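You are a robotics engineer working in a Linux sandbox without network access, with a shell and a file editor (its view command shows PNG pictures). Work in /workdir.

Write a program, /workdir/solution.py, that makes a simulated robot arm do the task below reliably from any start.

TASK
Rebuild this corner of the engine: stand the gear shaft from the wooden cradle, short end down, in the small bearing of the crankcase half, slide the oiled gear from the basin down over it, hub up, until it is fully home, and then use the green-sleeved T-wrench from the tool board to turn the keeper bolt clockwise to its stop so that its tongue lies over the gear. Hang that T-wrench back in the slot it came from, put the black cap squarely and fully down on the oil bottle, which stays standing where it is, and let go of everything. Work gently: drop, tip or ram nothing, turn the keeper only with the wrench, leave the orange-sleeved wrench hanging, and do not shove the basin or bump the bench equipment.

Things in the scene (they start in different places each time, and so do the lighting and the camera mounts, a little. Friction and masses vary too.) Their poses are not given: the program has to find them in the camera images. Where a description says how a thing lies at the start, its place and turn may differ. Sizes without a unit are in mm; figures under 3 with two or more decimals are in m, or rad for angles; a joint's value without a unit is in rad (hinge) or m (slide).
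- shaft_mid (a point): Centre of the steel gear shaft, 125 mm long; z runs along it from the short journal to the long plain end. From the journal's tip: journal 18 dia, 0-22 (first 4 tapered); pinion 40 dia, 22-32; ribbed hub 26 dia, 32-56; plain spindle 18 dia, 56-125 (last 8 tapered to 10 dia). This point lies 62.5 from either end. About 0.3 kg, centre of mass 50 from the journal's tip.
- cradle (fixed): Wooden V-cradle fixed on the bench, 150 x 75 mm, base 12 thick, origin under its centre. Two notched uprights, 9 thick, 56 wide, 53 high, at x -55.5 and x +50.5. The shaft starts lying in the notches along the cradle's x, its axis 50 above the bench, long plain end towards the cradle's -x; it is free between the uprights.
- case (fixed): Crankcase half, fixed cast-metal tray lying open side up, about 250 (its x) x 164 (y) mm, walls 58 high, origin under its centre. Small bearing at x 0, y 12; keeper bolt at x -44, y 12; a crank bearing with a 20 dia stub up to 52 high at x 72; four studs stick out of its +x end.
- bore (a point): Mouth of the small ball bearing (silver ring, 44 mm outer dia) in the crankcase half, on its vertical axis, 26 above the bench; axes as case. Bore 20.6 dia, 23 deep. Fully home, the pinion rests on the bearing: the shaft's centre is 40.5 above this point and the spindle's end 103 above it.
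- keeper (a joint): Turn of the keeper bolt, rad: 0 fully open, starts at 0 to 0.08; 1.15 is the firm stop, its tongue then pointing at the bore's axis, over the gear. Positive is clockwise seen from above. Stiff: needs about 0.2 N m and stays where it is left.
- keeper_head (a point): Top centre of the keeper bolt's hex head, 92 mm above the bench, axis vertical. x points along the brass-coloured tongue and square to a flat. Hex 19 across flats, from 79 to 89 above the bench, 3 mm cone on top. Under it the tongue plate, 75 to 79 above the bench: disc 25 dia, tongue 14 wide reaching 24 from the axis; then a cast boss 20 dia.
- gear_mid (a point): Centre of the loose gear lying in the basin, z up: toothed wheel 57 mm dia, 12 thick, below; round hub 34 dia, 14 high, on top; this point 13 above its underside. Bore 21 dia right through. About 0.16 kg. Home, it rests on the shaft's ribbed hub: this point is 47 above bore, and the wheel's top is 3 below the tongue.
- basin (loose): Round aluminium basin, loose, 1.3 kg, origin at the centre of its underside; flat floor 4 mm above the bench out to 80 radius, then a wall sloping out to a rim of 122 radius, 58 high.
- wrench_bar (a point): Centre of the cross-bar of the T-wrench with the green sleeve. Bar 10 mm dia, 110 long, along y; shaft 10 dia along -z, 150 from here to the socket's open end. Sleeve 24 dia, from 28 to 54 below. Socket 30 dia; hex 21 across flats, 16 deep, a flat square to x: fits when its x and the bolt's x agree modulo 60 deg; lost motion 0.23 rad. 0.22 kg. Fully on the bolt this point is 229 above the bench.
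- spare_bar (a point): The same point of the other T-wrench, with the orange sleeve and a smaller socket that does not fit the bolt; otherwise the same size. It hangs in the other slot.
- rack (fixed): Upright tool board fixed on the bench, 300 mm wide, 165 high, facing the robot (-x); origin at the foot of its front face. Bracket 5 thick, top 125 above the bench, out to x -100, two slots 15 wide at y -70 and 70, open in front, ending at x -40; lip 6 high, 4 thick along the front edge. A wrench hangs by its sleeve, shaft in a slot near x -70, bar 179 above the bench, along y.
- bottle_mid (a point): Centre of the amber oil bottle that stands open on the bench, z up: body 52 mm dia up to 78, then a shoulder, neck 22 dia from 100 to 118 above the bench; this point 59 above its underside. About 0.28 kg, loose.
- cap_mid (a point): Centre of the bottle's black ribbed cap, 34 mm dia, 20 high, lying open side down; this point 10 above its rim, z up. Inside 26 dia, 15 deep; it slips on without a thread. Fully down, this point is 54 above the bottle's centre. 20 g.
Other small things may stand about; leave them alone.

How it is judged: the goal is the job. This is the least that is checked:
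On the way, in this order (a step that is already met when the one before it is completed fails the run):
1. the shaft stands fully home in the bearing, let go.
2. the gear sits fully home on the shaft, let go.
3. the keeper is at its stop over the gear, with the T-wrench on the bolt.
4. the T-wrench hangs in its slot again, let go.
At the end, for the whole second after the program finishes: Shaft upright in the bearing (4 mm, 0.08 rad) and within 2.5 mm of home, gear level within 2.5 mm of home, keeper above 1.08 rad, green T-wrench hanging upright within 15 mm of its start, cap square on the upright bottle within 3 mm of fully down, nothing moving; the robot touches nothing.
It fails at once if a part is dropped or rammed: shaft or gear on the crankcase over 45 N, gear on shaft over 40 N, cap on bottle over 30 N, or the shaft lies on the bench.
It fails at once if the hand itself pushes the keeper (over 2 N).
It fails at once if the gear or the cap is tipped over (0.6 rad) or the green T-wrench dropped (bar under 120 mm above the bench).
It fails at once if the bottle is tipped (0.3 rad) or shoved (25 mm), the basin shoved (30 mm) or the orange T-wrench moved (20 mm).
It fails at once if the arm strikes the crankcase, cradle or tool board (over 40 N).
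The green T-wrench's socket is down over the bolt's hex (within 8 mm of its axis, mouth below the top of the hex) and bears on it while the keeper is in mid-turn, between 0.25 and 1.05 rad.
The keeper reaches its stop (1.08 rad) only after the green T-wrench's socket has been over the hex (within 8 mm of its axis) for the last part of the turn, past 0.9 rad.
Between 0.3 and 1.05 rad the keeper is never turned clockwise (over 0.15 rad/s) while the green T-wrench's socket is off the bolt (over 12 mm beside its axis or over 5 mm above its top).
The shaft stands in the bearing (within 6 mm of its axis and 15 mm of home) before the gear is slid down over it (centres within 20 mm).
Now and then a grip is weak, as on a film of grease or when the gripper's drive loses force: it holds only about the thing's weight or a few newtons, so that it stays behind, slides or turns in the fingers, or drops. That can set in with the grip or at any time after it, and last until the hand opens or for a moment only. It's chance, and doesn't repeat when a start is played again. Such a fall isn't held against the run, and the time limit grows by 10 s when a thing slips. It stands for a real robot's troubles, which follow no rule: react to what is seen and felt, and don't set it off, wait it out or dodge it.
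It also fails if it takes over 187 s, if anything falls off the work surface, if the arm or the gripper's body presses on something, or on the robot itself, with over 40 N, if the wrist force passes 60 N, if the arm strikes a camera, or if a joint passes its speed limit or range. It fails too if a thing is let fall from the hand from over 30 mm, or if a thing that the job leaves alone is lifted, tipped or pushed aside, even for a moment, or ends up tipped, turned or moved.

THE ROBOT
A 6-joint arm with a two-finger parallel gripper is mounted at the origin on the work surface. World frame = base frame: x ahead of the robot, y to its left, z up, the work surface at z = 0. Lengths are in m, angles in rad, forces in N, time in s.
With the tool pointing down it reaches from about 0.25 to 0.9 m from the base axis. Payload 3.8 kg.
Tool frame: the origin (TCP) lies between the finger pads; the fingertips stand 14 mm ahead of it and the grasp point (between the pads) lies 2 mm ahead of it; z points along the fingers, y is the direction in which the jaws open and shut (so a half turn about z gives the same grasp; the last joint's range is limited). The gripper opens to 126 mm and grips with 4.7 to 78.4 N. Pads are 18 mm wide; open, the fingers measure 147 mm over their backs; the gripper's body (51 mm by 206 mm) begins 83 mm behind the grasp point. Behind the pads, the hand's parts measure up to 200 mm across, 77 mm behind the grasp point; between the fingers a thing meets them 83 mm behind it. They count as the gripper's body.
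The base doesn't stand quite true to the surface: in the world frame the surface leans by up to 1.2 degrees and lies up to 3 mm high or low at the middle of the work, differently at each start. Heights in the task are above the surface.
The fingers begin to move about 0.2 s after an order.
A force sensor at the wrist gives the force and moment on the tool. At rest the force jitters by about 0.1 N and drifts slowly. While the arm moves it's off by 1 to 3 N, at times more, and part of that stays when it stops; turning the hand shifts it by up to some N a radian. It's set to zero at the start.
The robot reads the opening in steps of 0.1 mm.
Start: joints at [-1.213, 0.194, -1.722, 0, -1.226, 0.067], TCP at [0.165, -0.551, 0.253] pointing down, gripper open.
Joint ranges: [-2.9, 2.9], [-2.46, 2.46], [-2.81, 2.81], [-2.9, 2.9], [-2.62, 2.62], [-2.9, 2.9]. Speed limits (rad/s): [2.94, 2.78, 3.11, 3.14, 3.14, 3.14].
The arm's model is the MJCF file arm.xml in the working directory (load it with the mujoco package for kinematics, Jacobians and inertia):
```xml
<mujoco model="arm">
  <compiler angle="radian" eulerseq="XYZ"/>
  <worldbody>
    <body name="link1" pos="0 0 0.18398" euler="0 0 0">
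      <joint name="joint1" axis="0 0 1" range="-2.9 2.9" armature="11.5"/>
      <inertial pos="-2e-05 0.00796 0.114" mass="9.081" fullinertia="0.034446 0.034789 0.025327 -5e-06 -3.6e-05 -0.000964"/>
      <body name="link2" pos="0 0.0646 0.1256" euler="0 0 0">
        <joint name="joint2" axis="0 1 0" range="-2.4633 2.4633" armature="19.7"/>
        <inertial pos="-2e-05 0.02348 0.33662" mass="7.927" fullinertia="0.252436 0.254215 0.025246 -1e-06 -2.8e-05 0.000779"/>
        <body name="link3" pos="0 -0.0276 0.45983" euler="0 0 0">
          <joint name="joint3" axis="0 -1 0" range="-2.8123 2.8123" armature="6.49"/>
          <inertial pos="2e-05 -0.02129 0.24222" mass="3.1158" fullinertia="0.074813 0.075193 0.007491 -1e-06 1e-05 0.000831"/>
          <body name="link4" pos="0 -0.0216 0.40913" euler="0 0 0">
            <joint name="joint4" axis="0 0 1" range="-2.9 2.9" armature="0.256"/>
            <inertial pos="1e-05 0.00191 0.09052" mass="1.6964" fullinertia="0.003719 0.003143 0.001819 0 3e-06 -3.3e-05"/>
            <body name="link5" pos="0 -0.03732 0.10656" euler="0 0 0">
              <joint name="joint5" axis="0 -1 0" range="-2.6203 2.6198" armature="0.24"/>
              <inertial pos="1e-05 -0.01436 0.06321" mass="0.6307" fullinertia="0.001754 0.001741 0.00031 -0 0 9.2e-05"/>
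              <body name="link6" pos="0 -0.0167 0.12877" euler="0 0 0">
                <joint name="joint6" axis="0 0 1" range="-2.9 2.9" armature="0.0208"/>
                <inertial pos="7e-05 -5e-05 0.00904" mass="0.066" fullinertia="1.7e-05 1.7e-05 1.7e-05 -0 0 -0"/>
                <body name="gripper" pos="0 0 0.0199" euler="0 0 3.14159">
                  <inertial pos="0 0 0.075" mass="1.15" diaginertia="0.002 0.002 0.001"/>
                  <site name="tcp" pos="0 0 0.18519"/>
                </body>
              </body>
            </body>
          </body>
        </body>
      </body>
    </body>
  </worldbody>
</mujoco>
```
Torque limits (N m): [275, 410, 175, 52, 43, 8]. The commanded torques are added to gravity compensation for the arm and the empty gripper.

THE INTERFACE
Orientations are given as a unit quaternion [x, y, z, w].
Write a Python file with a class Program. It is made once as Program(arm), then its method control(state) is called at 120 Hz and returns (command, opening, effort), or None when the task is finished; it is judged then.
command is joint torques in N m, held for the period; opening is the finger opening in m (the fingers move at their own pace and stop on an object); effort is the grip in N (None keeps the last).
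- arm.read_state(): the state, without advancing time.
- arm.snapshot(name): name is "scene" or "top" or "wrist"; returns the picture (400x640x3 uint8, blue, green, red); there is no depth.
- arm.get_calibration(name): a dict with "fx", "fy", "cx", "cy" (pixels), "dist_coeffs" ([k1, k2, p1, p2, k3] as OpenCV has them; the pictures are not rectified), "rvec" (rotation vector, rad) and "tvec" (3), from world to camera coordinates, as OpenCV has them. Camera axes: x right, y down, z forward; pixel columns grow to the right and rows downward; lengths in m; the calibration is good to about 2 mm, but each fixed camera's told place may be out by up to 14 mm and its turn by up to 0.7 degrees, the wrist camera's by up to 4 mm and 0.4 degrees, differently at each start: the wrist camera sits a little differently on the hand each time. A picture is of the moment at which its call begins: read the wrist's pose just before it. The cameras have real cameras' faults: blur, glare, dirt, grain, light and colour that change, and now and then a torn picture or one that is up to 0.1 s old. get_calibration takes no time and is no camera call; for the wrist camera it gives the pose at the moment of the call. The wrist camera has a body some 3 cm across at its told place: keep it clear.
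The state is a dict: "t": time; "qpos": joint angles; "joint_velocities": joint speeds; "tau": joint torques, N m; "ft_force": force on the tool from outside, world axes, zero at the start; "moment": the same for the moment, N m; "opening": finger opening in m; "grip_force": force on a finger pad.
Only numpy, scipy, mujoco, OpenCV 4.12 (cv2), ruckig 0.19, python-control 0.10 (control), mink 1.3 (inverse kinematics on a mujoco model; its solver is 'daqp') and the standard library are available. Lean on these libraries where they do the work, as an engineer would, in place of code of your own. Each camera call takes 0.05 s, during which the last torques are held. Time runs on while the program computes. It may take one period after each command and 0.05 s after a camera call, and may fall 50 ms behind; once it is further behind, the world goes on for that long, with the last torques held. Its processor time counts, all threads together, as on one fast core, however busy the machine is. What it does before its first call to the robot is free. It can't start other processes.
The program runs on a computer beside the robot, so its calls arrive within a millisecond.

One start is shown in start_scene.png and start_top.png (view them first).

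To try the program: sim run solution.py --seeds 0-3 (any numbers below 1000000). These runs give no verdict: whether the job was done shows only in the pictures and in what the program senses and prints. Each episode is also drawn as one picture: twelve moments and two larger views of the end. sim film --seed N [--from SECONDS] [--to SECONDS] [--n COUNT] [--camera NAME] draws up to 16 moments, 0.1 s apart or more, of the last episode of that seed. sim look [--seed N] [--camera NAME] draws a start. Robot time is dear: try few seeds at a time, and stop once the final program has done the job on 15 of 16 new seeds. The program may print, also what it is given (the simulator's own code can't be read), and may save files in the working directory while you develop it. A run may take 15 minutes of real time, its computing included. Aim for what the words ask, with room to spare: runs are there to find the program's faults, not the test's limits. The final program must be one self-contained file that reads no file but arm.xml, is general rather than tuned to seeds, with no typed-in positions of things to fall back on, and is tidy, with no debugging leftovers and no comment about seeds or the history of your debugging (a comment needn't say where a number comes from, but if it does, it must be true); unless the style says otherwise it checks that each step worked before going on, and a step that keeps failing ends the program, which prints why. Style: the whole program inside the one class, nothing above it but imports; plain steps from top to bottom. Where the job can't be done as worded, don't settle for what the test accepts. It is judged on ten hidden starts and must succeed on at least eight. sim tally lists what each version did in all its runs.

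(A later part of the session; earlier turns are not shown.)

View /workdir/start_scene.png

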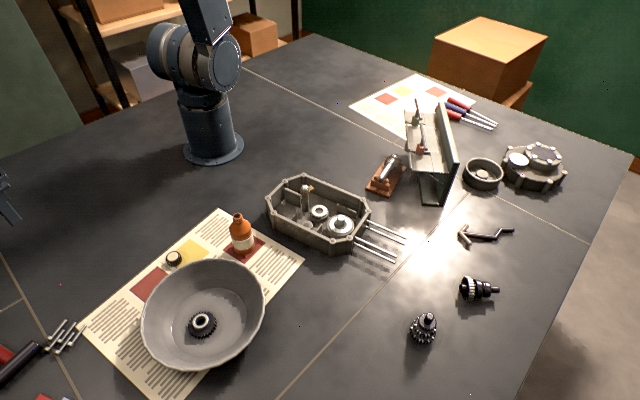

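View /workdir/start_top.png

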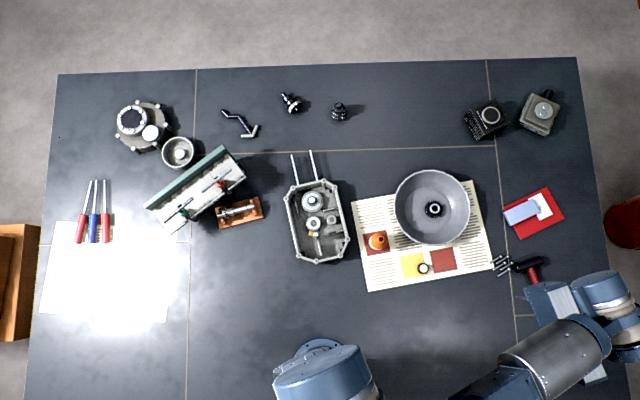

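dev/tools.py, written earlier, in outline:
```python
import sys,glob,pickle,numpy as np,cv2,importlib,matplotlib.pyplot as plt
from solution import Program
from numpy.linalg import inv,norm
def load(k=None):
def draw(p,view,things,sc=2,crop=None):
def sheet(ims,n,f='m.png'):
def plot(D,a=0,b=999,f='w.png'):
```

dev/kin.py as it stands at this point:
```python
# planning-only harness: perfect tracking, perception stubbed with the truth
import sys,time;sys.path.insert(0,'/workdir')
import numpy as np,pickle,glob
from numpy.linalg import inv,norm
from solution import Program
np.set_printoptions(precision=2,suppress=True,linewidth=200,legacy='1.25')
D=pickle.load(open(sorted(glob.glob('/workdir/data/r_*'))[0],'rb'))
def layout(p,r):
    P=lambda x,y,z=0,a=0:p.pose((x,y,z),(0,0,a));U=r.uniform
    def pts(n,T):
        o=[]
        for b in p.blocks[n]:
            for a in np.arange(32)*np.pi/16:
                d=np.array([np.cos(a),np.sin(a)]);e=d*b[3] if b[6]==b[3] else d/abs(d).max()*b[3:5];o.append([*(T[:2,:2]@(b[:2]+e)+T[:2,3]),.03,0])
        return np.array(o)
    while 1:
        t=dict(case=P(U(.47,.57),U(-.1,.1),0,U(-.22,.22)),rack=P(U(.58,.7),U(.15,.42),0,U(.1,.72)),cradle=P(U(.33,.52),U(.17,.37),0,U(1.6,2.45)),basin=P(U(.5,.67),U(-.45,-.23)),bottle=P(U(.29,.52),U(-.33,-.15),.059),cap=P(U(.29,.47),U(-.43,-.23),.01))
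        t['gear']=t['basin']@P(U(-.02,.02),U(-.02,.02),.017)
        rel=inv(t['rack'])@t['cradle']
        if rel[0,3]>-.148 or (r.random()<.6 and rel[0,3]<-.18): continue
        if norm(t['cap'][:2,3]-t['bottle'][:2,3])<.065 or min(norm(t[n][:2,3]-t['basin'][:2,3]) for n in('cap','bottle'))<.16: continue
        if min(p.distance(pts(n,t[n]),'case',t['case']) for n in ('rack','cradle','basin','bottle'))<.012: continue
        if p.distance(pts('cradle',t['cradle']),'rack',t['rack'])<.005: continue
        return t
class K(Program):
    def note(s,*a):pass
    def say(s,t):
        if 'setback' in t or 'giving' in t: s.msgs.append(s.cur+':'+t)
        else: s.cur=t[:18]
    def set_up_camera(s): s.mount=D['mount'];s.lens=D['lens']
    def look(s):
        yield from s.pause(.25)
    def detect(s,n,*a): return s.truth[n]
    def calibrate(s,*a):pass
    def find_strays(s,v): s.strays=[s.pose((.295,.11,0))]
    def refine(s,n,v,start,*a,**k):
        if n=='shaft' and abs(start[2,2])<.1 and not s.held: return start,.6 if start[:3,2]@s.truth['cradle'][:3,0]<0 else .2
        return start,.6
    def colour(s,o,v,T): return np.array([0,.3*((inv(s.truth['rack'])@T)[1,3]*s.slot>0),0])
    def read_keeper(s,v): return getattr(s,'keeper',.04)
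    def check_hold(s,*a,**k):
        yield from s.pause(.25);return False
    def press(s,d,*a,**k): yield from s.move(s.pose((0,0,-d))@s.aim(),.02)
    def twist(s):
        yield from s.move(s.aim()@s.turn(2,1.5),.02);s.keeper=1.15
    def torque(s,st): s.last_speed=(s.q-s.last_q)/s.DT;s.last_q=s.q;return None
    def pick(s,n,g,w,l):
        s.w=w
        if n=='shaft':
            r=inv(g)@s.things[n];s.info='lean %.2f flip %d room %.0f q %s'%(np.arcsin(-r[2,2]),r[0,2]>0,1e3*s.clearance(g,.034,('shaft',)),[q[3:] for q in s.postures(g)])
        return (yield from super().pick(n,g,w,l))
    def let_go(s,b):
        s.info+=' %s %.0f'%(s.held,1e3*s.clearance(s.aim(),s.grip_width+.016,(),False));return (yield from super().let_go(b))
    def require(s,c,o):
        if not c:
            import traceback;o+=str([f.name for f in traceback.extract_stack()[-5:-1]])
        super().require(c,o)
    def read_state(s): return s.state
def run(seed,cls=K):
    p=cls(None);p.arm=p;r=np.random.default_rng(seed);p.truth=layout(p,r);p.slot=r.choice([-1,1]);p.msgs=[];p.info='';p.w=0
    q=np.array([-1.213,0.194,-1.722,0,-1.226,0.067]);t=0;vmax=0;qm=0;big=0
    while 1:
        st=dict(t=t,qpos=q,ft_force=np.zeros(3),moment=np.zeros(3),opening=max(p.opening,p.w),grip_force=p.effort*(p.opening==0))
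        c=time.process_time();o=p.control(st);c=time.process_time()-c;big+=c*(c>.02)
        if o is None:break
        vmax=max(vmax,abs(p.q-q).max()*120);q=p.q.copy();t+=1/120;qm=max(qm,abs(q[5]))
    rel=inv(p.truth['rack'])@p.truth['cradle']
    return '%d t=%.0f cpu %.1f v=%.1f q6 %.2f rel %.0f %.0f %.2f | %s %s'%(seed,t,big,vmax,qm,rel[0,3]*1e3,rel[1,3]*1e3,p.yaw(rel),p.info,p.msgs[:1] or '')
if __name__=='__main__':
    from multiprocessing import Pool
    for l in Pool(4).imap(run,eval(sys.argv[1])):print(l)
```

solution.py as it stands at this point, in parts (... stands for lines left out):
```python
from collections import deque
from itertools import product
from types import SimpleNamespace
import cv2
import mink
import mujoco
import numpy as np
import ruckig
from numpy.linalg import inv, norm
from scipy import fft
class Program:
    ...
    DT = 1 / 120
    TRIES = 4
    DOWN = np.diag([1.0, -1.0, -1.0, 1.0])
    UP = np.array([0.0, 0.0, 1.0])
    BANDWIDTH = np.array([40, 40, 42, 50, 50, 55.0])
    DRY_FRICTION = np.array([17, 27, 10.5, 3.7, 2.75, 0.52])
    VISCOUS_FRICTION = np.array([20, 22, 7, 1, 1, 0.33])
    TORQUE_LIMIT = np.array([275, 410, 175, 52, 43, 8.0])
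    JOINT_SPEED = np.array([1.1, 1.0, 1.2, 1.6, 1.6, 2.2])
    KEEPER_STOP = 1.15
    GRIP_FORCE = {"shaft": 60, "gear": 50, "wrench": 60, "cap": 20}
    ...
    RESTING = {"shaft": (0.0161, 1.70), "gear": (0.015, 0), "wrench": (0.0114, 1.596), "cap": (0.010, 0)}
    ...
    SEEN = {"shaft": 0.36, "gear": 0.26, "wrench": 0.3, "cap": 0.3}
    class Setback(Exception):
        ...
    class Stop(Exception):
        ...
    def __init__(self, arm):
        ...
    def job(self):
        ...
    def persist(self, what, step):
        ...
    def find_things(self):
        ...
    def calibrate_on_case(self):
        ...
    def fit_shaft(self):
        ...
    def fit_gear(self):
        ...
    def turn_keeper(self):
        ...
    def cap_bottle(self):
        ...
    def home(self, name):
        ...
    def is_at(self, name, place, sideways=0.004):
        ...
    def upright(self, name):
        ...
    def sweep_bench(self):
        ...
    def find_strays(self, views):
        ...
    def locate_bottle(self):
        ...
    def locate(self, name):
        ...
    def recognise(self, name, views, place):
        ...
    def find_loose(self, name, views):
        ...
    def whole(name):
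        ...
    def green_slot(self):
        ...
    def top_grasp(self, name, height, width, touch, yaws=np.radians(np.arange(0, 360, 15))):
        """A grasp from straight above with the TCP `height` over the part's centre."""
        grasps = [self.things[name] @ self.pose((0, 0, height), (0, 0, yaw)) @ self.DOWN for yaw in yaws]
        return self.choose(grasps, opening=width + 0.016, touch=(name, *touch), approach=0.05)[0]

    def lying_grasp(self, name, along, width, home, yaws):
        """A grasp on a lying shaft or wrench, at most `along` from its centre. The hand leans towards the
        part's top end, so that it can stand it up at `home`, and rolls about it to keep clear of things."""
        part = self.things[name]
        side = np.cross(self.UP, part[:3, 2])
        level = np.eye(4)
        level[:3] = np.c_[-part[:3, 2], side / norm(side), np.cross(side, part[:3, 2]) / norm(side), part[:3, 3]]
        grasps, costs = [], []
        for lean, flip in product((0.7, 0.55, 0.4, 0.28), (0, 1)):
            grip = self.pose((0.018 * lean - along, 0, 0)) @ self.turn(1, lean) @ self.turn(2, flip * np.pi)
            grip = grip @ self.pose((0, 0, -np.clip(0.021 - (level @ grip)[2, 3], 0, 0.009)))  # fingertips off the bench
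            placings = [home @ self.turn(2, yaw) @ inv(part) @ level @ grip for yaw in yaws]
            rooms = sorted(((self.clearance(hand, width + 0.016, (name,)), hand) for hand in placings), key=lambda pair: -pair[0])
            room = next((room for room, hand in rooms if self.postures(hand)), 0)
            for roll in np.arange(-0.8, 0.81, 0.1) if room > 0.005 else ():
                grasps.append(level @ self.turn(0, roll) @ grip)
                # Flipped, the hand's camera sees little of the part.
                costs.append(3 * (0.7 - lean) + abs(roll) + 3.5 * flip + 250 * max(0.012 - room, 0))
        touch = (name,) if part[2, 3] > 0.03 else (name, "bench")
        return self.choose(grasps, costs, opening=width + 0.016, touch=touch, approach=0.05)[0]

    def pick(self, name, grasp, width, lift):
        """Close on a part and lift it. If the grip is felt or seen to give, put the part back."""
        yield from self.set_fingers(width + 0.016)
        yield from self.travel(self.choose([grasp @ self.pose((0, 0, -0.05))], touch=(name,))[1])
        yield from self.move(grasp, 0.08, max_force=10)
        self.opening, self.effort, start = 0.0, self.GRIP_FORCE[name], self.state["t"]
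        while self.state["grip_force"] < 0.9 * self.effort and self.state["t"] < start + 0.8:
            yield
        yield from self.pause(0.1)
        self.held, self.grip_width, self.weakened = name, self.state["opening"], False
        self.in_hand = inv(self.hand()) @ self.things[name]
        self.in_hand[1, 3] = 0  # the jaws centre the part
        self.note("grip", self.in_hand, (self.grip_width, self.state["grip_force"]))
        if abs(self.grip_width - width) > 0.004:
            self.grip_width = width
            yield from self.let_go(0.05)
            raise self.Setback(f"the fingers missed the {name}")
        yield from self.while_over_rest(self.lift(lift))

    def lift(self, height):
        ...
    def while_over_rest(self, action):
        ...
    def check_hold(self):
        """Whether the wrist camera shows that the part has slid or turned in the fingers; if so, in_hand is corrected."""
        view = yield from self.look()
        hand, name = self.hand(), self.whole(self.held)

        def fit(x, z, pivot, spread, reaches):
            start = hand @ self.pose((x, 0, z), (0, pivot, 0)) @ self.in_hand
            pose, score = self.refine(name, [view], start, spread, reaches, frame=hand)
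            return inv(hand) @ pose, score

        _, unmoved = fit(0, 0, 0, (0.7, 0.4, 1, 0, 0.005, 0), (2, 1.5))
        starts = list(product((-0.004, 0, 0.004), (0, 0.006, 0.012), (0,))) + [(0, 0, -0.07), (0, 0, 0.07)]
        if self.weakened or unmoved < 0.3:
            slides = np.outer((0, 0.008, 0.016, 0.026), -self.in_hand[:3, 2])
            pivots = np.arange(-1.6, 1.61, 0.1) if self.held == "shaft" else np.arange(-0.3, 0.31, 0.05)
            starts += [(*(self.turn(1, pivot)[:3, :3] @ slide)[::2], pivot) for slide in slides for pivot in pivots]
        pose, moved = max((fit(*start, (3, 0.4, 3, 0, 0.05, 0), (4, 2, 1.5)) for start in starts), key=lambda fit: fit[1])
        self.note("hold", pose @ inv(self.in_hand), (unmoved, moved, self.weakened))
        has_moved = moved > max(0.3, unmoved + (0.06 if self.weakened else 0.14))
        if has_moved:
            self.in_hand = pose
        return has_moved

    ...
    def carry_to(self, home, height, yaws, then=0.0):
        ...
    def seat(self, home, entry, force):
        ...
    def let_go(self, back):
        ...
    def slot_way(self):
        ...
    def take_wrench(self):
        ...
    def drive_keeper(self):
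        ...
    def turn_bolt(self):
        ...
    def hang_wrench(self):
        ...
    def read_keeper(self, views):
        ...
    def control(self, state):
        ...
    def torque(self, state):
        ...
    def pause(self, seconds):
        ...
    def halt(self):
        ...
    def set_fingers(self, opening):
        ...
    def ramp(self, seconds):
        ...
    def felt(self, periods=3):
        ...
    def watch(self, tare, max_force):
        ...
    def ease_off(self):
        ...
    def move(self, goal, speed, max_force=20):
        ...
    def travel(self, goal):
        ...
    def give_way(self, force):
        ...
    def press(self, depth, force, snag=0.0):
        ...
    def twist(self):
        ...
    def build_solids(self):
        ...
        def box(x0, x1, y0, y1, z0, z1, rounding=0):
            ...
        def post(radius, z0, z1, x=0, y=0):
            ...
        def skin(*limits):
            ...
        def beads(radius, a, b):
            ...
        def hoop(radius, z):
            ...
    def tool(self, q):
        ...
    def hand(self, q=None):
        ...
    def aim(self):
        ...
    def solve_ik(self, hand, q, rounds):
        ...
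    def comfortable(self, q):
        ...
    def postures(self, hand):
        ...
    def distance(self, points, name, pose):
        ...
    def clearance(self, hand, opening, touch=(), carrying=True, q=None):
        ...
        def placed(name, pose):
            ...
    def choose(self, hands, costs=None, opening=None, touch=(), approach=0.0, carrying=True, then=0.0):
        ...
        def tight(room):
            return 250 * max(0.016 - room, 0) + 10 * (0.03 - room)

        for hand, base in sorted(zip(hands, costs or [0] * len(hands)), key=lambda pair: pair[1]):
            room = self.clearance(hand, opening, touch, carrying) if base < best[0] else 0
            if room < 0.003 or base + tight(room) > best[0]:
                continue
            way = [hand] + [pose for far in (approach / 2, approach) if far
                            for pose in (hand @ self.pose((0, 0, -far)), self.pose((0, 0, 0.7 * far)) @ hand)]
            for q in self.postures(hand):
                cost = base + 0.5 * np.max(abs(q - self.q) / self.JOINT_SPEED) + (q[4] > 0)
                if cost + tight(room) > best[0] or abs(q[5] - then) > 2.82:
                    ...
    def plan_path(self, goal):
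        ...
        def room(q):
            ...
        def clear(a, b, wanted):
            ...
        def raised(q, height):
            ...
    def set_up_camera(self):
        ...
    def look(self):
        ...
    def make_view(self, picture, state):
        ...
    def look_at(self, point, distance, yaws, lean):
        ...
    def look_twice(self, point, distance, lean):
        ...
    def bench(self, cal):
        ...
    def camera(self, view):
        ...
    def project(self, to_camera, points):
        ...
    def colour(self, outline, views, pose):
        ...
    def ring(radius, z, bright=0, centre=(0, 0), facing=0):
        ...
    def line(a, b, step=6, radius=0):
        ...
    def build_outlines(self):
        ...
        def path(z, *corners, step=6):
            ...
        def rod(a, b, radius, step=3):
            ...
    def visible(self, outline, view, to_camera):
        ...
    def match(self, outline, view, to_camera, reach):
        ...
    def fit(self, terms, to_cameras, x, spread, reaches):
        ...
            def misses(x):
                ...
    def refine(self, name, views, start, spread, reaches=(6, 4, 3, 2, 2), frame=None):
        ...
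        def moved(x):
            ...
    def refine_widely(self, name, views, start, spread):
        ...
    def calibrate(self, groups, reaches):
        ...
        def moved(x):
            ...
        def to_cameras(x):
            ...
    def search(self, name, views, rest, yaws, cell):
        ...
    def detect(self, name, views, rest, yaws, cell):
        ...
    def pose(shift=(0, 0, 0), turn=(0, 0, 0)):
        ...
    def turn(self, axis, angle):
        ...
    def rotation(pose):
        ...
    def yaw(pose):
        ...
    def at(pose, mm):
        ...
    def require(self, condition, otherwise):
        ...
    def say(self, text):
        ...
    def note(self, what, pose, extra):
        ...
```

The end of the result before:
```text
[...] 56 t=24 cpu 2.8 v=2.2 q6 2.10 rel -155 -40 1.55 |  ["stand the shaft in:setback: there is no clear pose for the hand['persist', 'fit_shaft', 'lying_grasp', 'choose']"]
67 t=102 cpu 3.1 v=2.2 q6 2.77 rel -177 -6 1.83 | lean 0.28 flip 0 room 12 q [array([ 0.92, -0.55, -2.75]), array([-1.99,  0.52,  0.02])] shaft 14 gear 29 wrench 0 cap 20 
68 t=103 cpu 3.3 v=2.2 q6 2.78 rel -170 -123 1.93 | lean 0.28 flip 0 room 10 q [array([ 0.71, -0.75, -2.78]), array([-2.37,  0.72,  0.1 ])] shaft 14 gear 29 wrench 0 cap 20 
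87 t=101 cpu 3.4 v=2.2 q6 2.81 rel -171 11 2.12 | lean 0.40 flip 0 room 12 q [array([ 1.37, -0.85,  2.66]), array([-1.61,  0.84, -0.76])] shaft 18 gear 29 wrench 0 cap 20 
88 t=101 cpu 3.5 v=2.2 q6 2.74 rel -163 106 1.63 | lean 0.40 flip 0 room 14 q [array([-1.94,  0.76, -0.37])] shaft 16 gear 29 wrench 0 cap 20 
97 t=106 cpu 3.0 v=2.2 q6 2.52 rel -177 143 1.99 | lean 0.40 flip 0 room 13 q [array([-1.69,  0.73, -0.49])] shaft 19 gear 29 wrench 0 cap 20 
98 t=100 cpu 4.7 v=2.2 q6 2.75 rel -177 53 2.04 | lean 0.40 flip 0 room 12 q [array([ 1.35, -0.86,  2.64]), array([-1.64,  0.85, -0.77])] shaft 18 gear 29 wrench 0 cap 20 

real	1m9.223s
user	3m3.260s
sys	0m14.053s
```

```bash
cd /workdir; python - <<'E'
s=open('solution.py').read()
def cut(a,b,new):
    global s
    i=s.index(a);j=s.index(b,i);s=s[:i]+new+s[j:]
def rep(a,b):
    global s
    assert a in s,a
    s=s.replace(a,b)
rep('''            return inv(hand) @ pose, score
''','''            pose = inv(hand) @ pose
            return pose, score - 0.06 * norm(self.rotation(pose @ inv(self.in_hand)))  # a big turn needs more proof
''')
rep("moved > max(0.3, unmoved + (0.06 if self.weakened else 0.14))","moved > max(0.34, unmoved + (0.04 if self.weakened else 0.14))")
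rep("product((0.7, 0.55, 0.4, 0.28), (0, 1)):","(*product((0.7, 0.55, 0.4, 0.28), (0, 1)), (0.15, 1)):")
rep("3.5 * flip + 250","3.5 * flip + 2 * (lean < 0.2) + 250")
rep("touch=(name, *touch), approach=0.05)[0]","touch=(name, *touch), approach=0.05)")
rep("touch=touch, approach=0.05)[0]","touch=touch, approach=0.05)")
rep('''        yield from self.travel(self.choose([grasp @ self.pose((0, 0, -0.05))], touch=(name,))[1])
        yield from self.move(grasp, 0.08''','''        hand, q = grasp
        yield from self.travel(self.solve_ik(hand @ self.pose((0, 0, -0.05)), q, 8))
        yield from self.move(hand, 0.08''')
rep(" + (q[4] > 0)\n"," + (q[4] > 0) + 8 * max(abs(q[5]) - 2.6, 0)\n")
open('solution.py','w').write(s)
t=open('dev/kin.py').read()
t=t.replace("r=inv(g)@s.things[n]","r=inv(g[0])@s.things[n]").replace("s.clearance(g,","s.clearance(g[0],").replace("[q[3:] for q in s.postures(g)]","g[1][3:]")
t=t.replace("p.truth=layout(p,r);","p.truth=layout(p,r) if seed>=0 else real(-seed-1);")
t=t.replace("class K(","""def real(i):
    D=pickle.load(open(sorted(glob.glob('/workdir/data/r_*'))[i],'rb'));t=D['pics'][9]['things'];t['cradle']=D['things']['cradle'];return t
class K(""")
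open('dev/kin.py','w').write(t)
E
cat > dev/t7.py <<'E'
import sys;sys.path.insert(0,'dev')
from tools import *
for k in ('223761276','224856455','224991449'):
    p,D,V=load(k);p.keeper=.04;p.note=lambda w,T,e:print('     ',w,(T[:3,3]*1e3).round(1),round(e,2))
    F={}
    for t,n,idx,s,r,sc,c in D['fits']:
        if len(idx)>=2 and len(idx)<6: F.setdefault(n,[]).append(tuple(idx))
    F={n:list(dict.fromkeys(v)) for n,v in F.items()};W=lambda i:[V[j] for j in i];print(k,F)
    T0=D['pics'][11]['things'];th=dict(p.things);hook=th['wrench']
    held=[i for i,x in enumerate(D['pics']) if x['held']=='wrench']
    for lab,n,v,pl in (('present','shaft',F['shaft'][-1],p.home('shaft')),('absent','shaft',(6,8),p.home('shaft')),('absent','shaft',(7,9),p.home('shaft')),
        ('present','gear',F['gear'][-1],p.home('gear')),('absent','gear',F['shaft'][-1],p.home('gear')),
        ('present','cap',F['cap'][-1],p.home('cap')),('absent','cap',F['bottle'][-1],p.home('cap')),
        ('present','gear',F['gear'][-2],T0['gear']),('present','cap',F['cap'][-2],T0['cap']),('absent','cap',F['cap'][-2],p.pose((.035,0,0))@T0['cap']),
        ('present','wrench',F['wrench'][-1][:2],hook),('present1','wrench',(held[-1]+1,),hook),('absent','wrench',F['tongue'][-1],p.home('wrench')),('absent','wrench',held[-1:],hook)):
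        p.things=dict(th);print(lab,end='');p.recognise(n,W(v),pl)
E
export OMP_NUM_THREADS=1 OPENBLAS_NUM_THREADS=1; python dev/t7.py;  python dev/kin.py [-1,-2,-3,-4,-5,-6,-7,9,29,56,24] | cut -c1-230
```

```text
223761276 {'case': [(0, 1, 2, 3, 4), (5, 6, 7, 8, 9)], 'rack': [(0, 1, 2, 3, 4)], 'cradle': [(0, 1, 2, 3, 4), (10, 11)], 'basin': [(0, 1, 2, 3, 4)], 'gear': [(0, 1, 2, 3, 4), (16, 17), (20, 21)], 'bottle': [(0, 1, 2, 3, 4), (31, 32)], 'cap': [(0, 1, 2, 3, 4), (33, 34), (37, 38)], 'tongue': [(5, 6, 7, 8, 9), (29, 30)], 'shaft': [(10, 11), (14, 15)], 'wrench': [(22, 23, 24)]}
present      shaft [ 0.6 -0.6  0.5] 0.53
absent      shaft [-0.2  0.1 -4.1] 0.22
absent      shaft [-0.  -0.3 -2.9] 0.28
present      gear [ 0.3 -0.7 -0.4] 0.4
absent      gear [-1.  -0.7  8.2] 0.12
present      cap [-0.  -0.1  0.2] 0.58
absent      cap [ 1.6  1.9 -0.3] 0.19
present      gear [ 1.3 -3.1  0.2] 0.58
present      cap [ 1.1 -2.9 -0. ] 0.65
absent      cap [-5.4  2.1 -0. ] 0.14
present      wrench [-0.5  1.2  0.7] 0.59
present1      wrench [ 5.4 -1.5 -0. ] 0.52
absent      wrench [ 2.2 -7.4  0.1] 0.18
absent      wrench [ 8.1  1.3 -0. ] 0.12
224856455 {'case': [(0, 1, 2, 3, 4), (5, 6, 7, 8, 9)], 'rack': [(0, 1, 2, 3, 4)], 'cradle': [(0, 1, 2, 3, 4), (10, 11)], 'basin': [(0, 1, 2, 3, 4)], 'gear': [(0, 1, 2, 3, 4), (16, 17), (20, 21)], 'bottle': [(0, 1, 2, 3, 4), (31, 32)], 'cap': [(0, 1, 2, 3, 4), (33, 34), (37, 38)], 'tongue': [(5, 6, 7, 8, 9), (29, 30)], 'shaft': [(10, 11), (14, 15)], 'wrench': [(22, 23, 24)]}
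present      shaft [ 0.6 -0.   0.3] 0.55
absent      shaft [ 0.3  0.1 -5.1] 0.27
absent      shaft [-0.2 -0.6 -3.3] 0.27
present      gear [-0.  -0.3 -0.5] 0.38
absent      gear [-0.6 -0.7 -2.5] 0.12
present      cap [0.2 0.2 0.5] 0.62
absent      cap [-0.1 -2.3 -0.1] 0.22
present      gear [ 1.8 -2.6  0.1] 0.66
present      cap [ 1.4 -2.5  0. ] 0.78
absent      cap [-3.5  0.4  0.1] 0.17
present      wrench [0.1 0.5 0.2] 0.71
present1      wrench [-0.1  0.  -0.2] 0.65
absent      wrench [ 3.8 -5.4  0. ] 0.2
absent      wrench [-6.1  4.3 -0. ] 0.13
224991449 {'case': [(0, 1, 2, 3, 4), (5, 6, 7, 8, 9)], 'rack': [(0, 1, 2, 3, 4)], 'cradle': [(0, 1, 2, 3, 4), (10, 11)], 'basin': [(0, 1, 2, 3, 4)], 'gear': [(0, 1, 2, 3, 4), (16, 17), (20, 21)], 'bottle': [(0, 1, 2, 3, 4), (31, 32)], 'cap': [(0, 1, 2, 3, 4), (33, 34), (37, 38)], 'tongue': [(5, 6, 7, 8, 9), (29, 30)], 'shaft': [(10, 11), (14, 15)], 'wrench': [(22, 23, 24)]}
present      shaft [ 0.3 -0.1  0.3] 0.52
absent      shaft [ 0.3  0.3 -4.5] 0.23
absent      shaft [ 0.3 -1.  -2.9] 0.3
present      gear [ 0.2 -0.1 -0.3] 0.39
absent      gear [-0.8 -0.6 18.7] 0.12
present      cap [0.  0.2 0.8] 0.59
absent      cap [ 1.1  2.5 14.3] 0.17
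present      gear [1.2 1.  0.4] 0.67
present      cap [1.2 1.  0.1] 0.81
absent      cap [-4.5  4.5 -0. ] 0.19
present      wrench [-0.2 -0.5  0.3] 0.72
present1      wrench [-0.1  0.1 -0.3] 0.69
absent      wrench [ 2.3 -9.3 -0.1] 0.17
absent      wrench [2.4 3.3 0.1] 0.12
multiprocessing.pool.RemoteTraceback: 
"""
Traceback (most recent call last):
  File "/workdir/dev/kin.py", line 62, in run
    p=cls(None);p.arm=p;r=np.random.default_rng(seed);p.truth=layout(p,r) if seed>=0 else real(-seed-1);p.slot=r.choice([-1,1]);p.msgs=[];p.info='';p.w=0
                          ~~~~~~~~~~~~~~~~~~~~~^^^^^^
  File "numpy/random/_generator.pyx", line 5082, in numpy.random._generator.default_rng
  File "numpy/random/_pcg64.pyx", line 123, in numpy.random._pcg64.PCG64.__init__
  File "numpy/random/bit_generator.pyx", line 535, in numpy.random.bit_generator.BitGenerator.__init__
  File "numpy/random/bit_generator.pyx", line 315, in numpy.random.bit_generator.SeedSequence.__init__
  File "numpy/random/bit_generator.pyx", line 389, in numpy.random.bit_generator.SeedSequence.get_assembled_entropy
  File "numpy/random/bit_generator.pyx", line 140, in numpy.random.bit_generator._coerce_to_uint32_array
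  File "numpy/random/bit_generator.pyx", line 70, in numpy.random.bit_generator._int_to_uint32_array
ValueError: expected non-negative integer
"""

The above exception was the direct cause of the following exception:

Traceback (most recent call last):
  File "/workdir/dev/kin.py", line 73, in <module>
    for l in Pool(4).imap(run,eval(sys.argv[1])):print(l)
             ~~~~~~~~~~~~^^^^^^^^^^^^^^^^^^^^^^^
ValueError: expected non-negative integer
```

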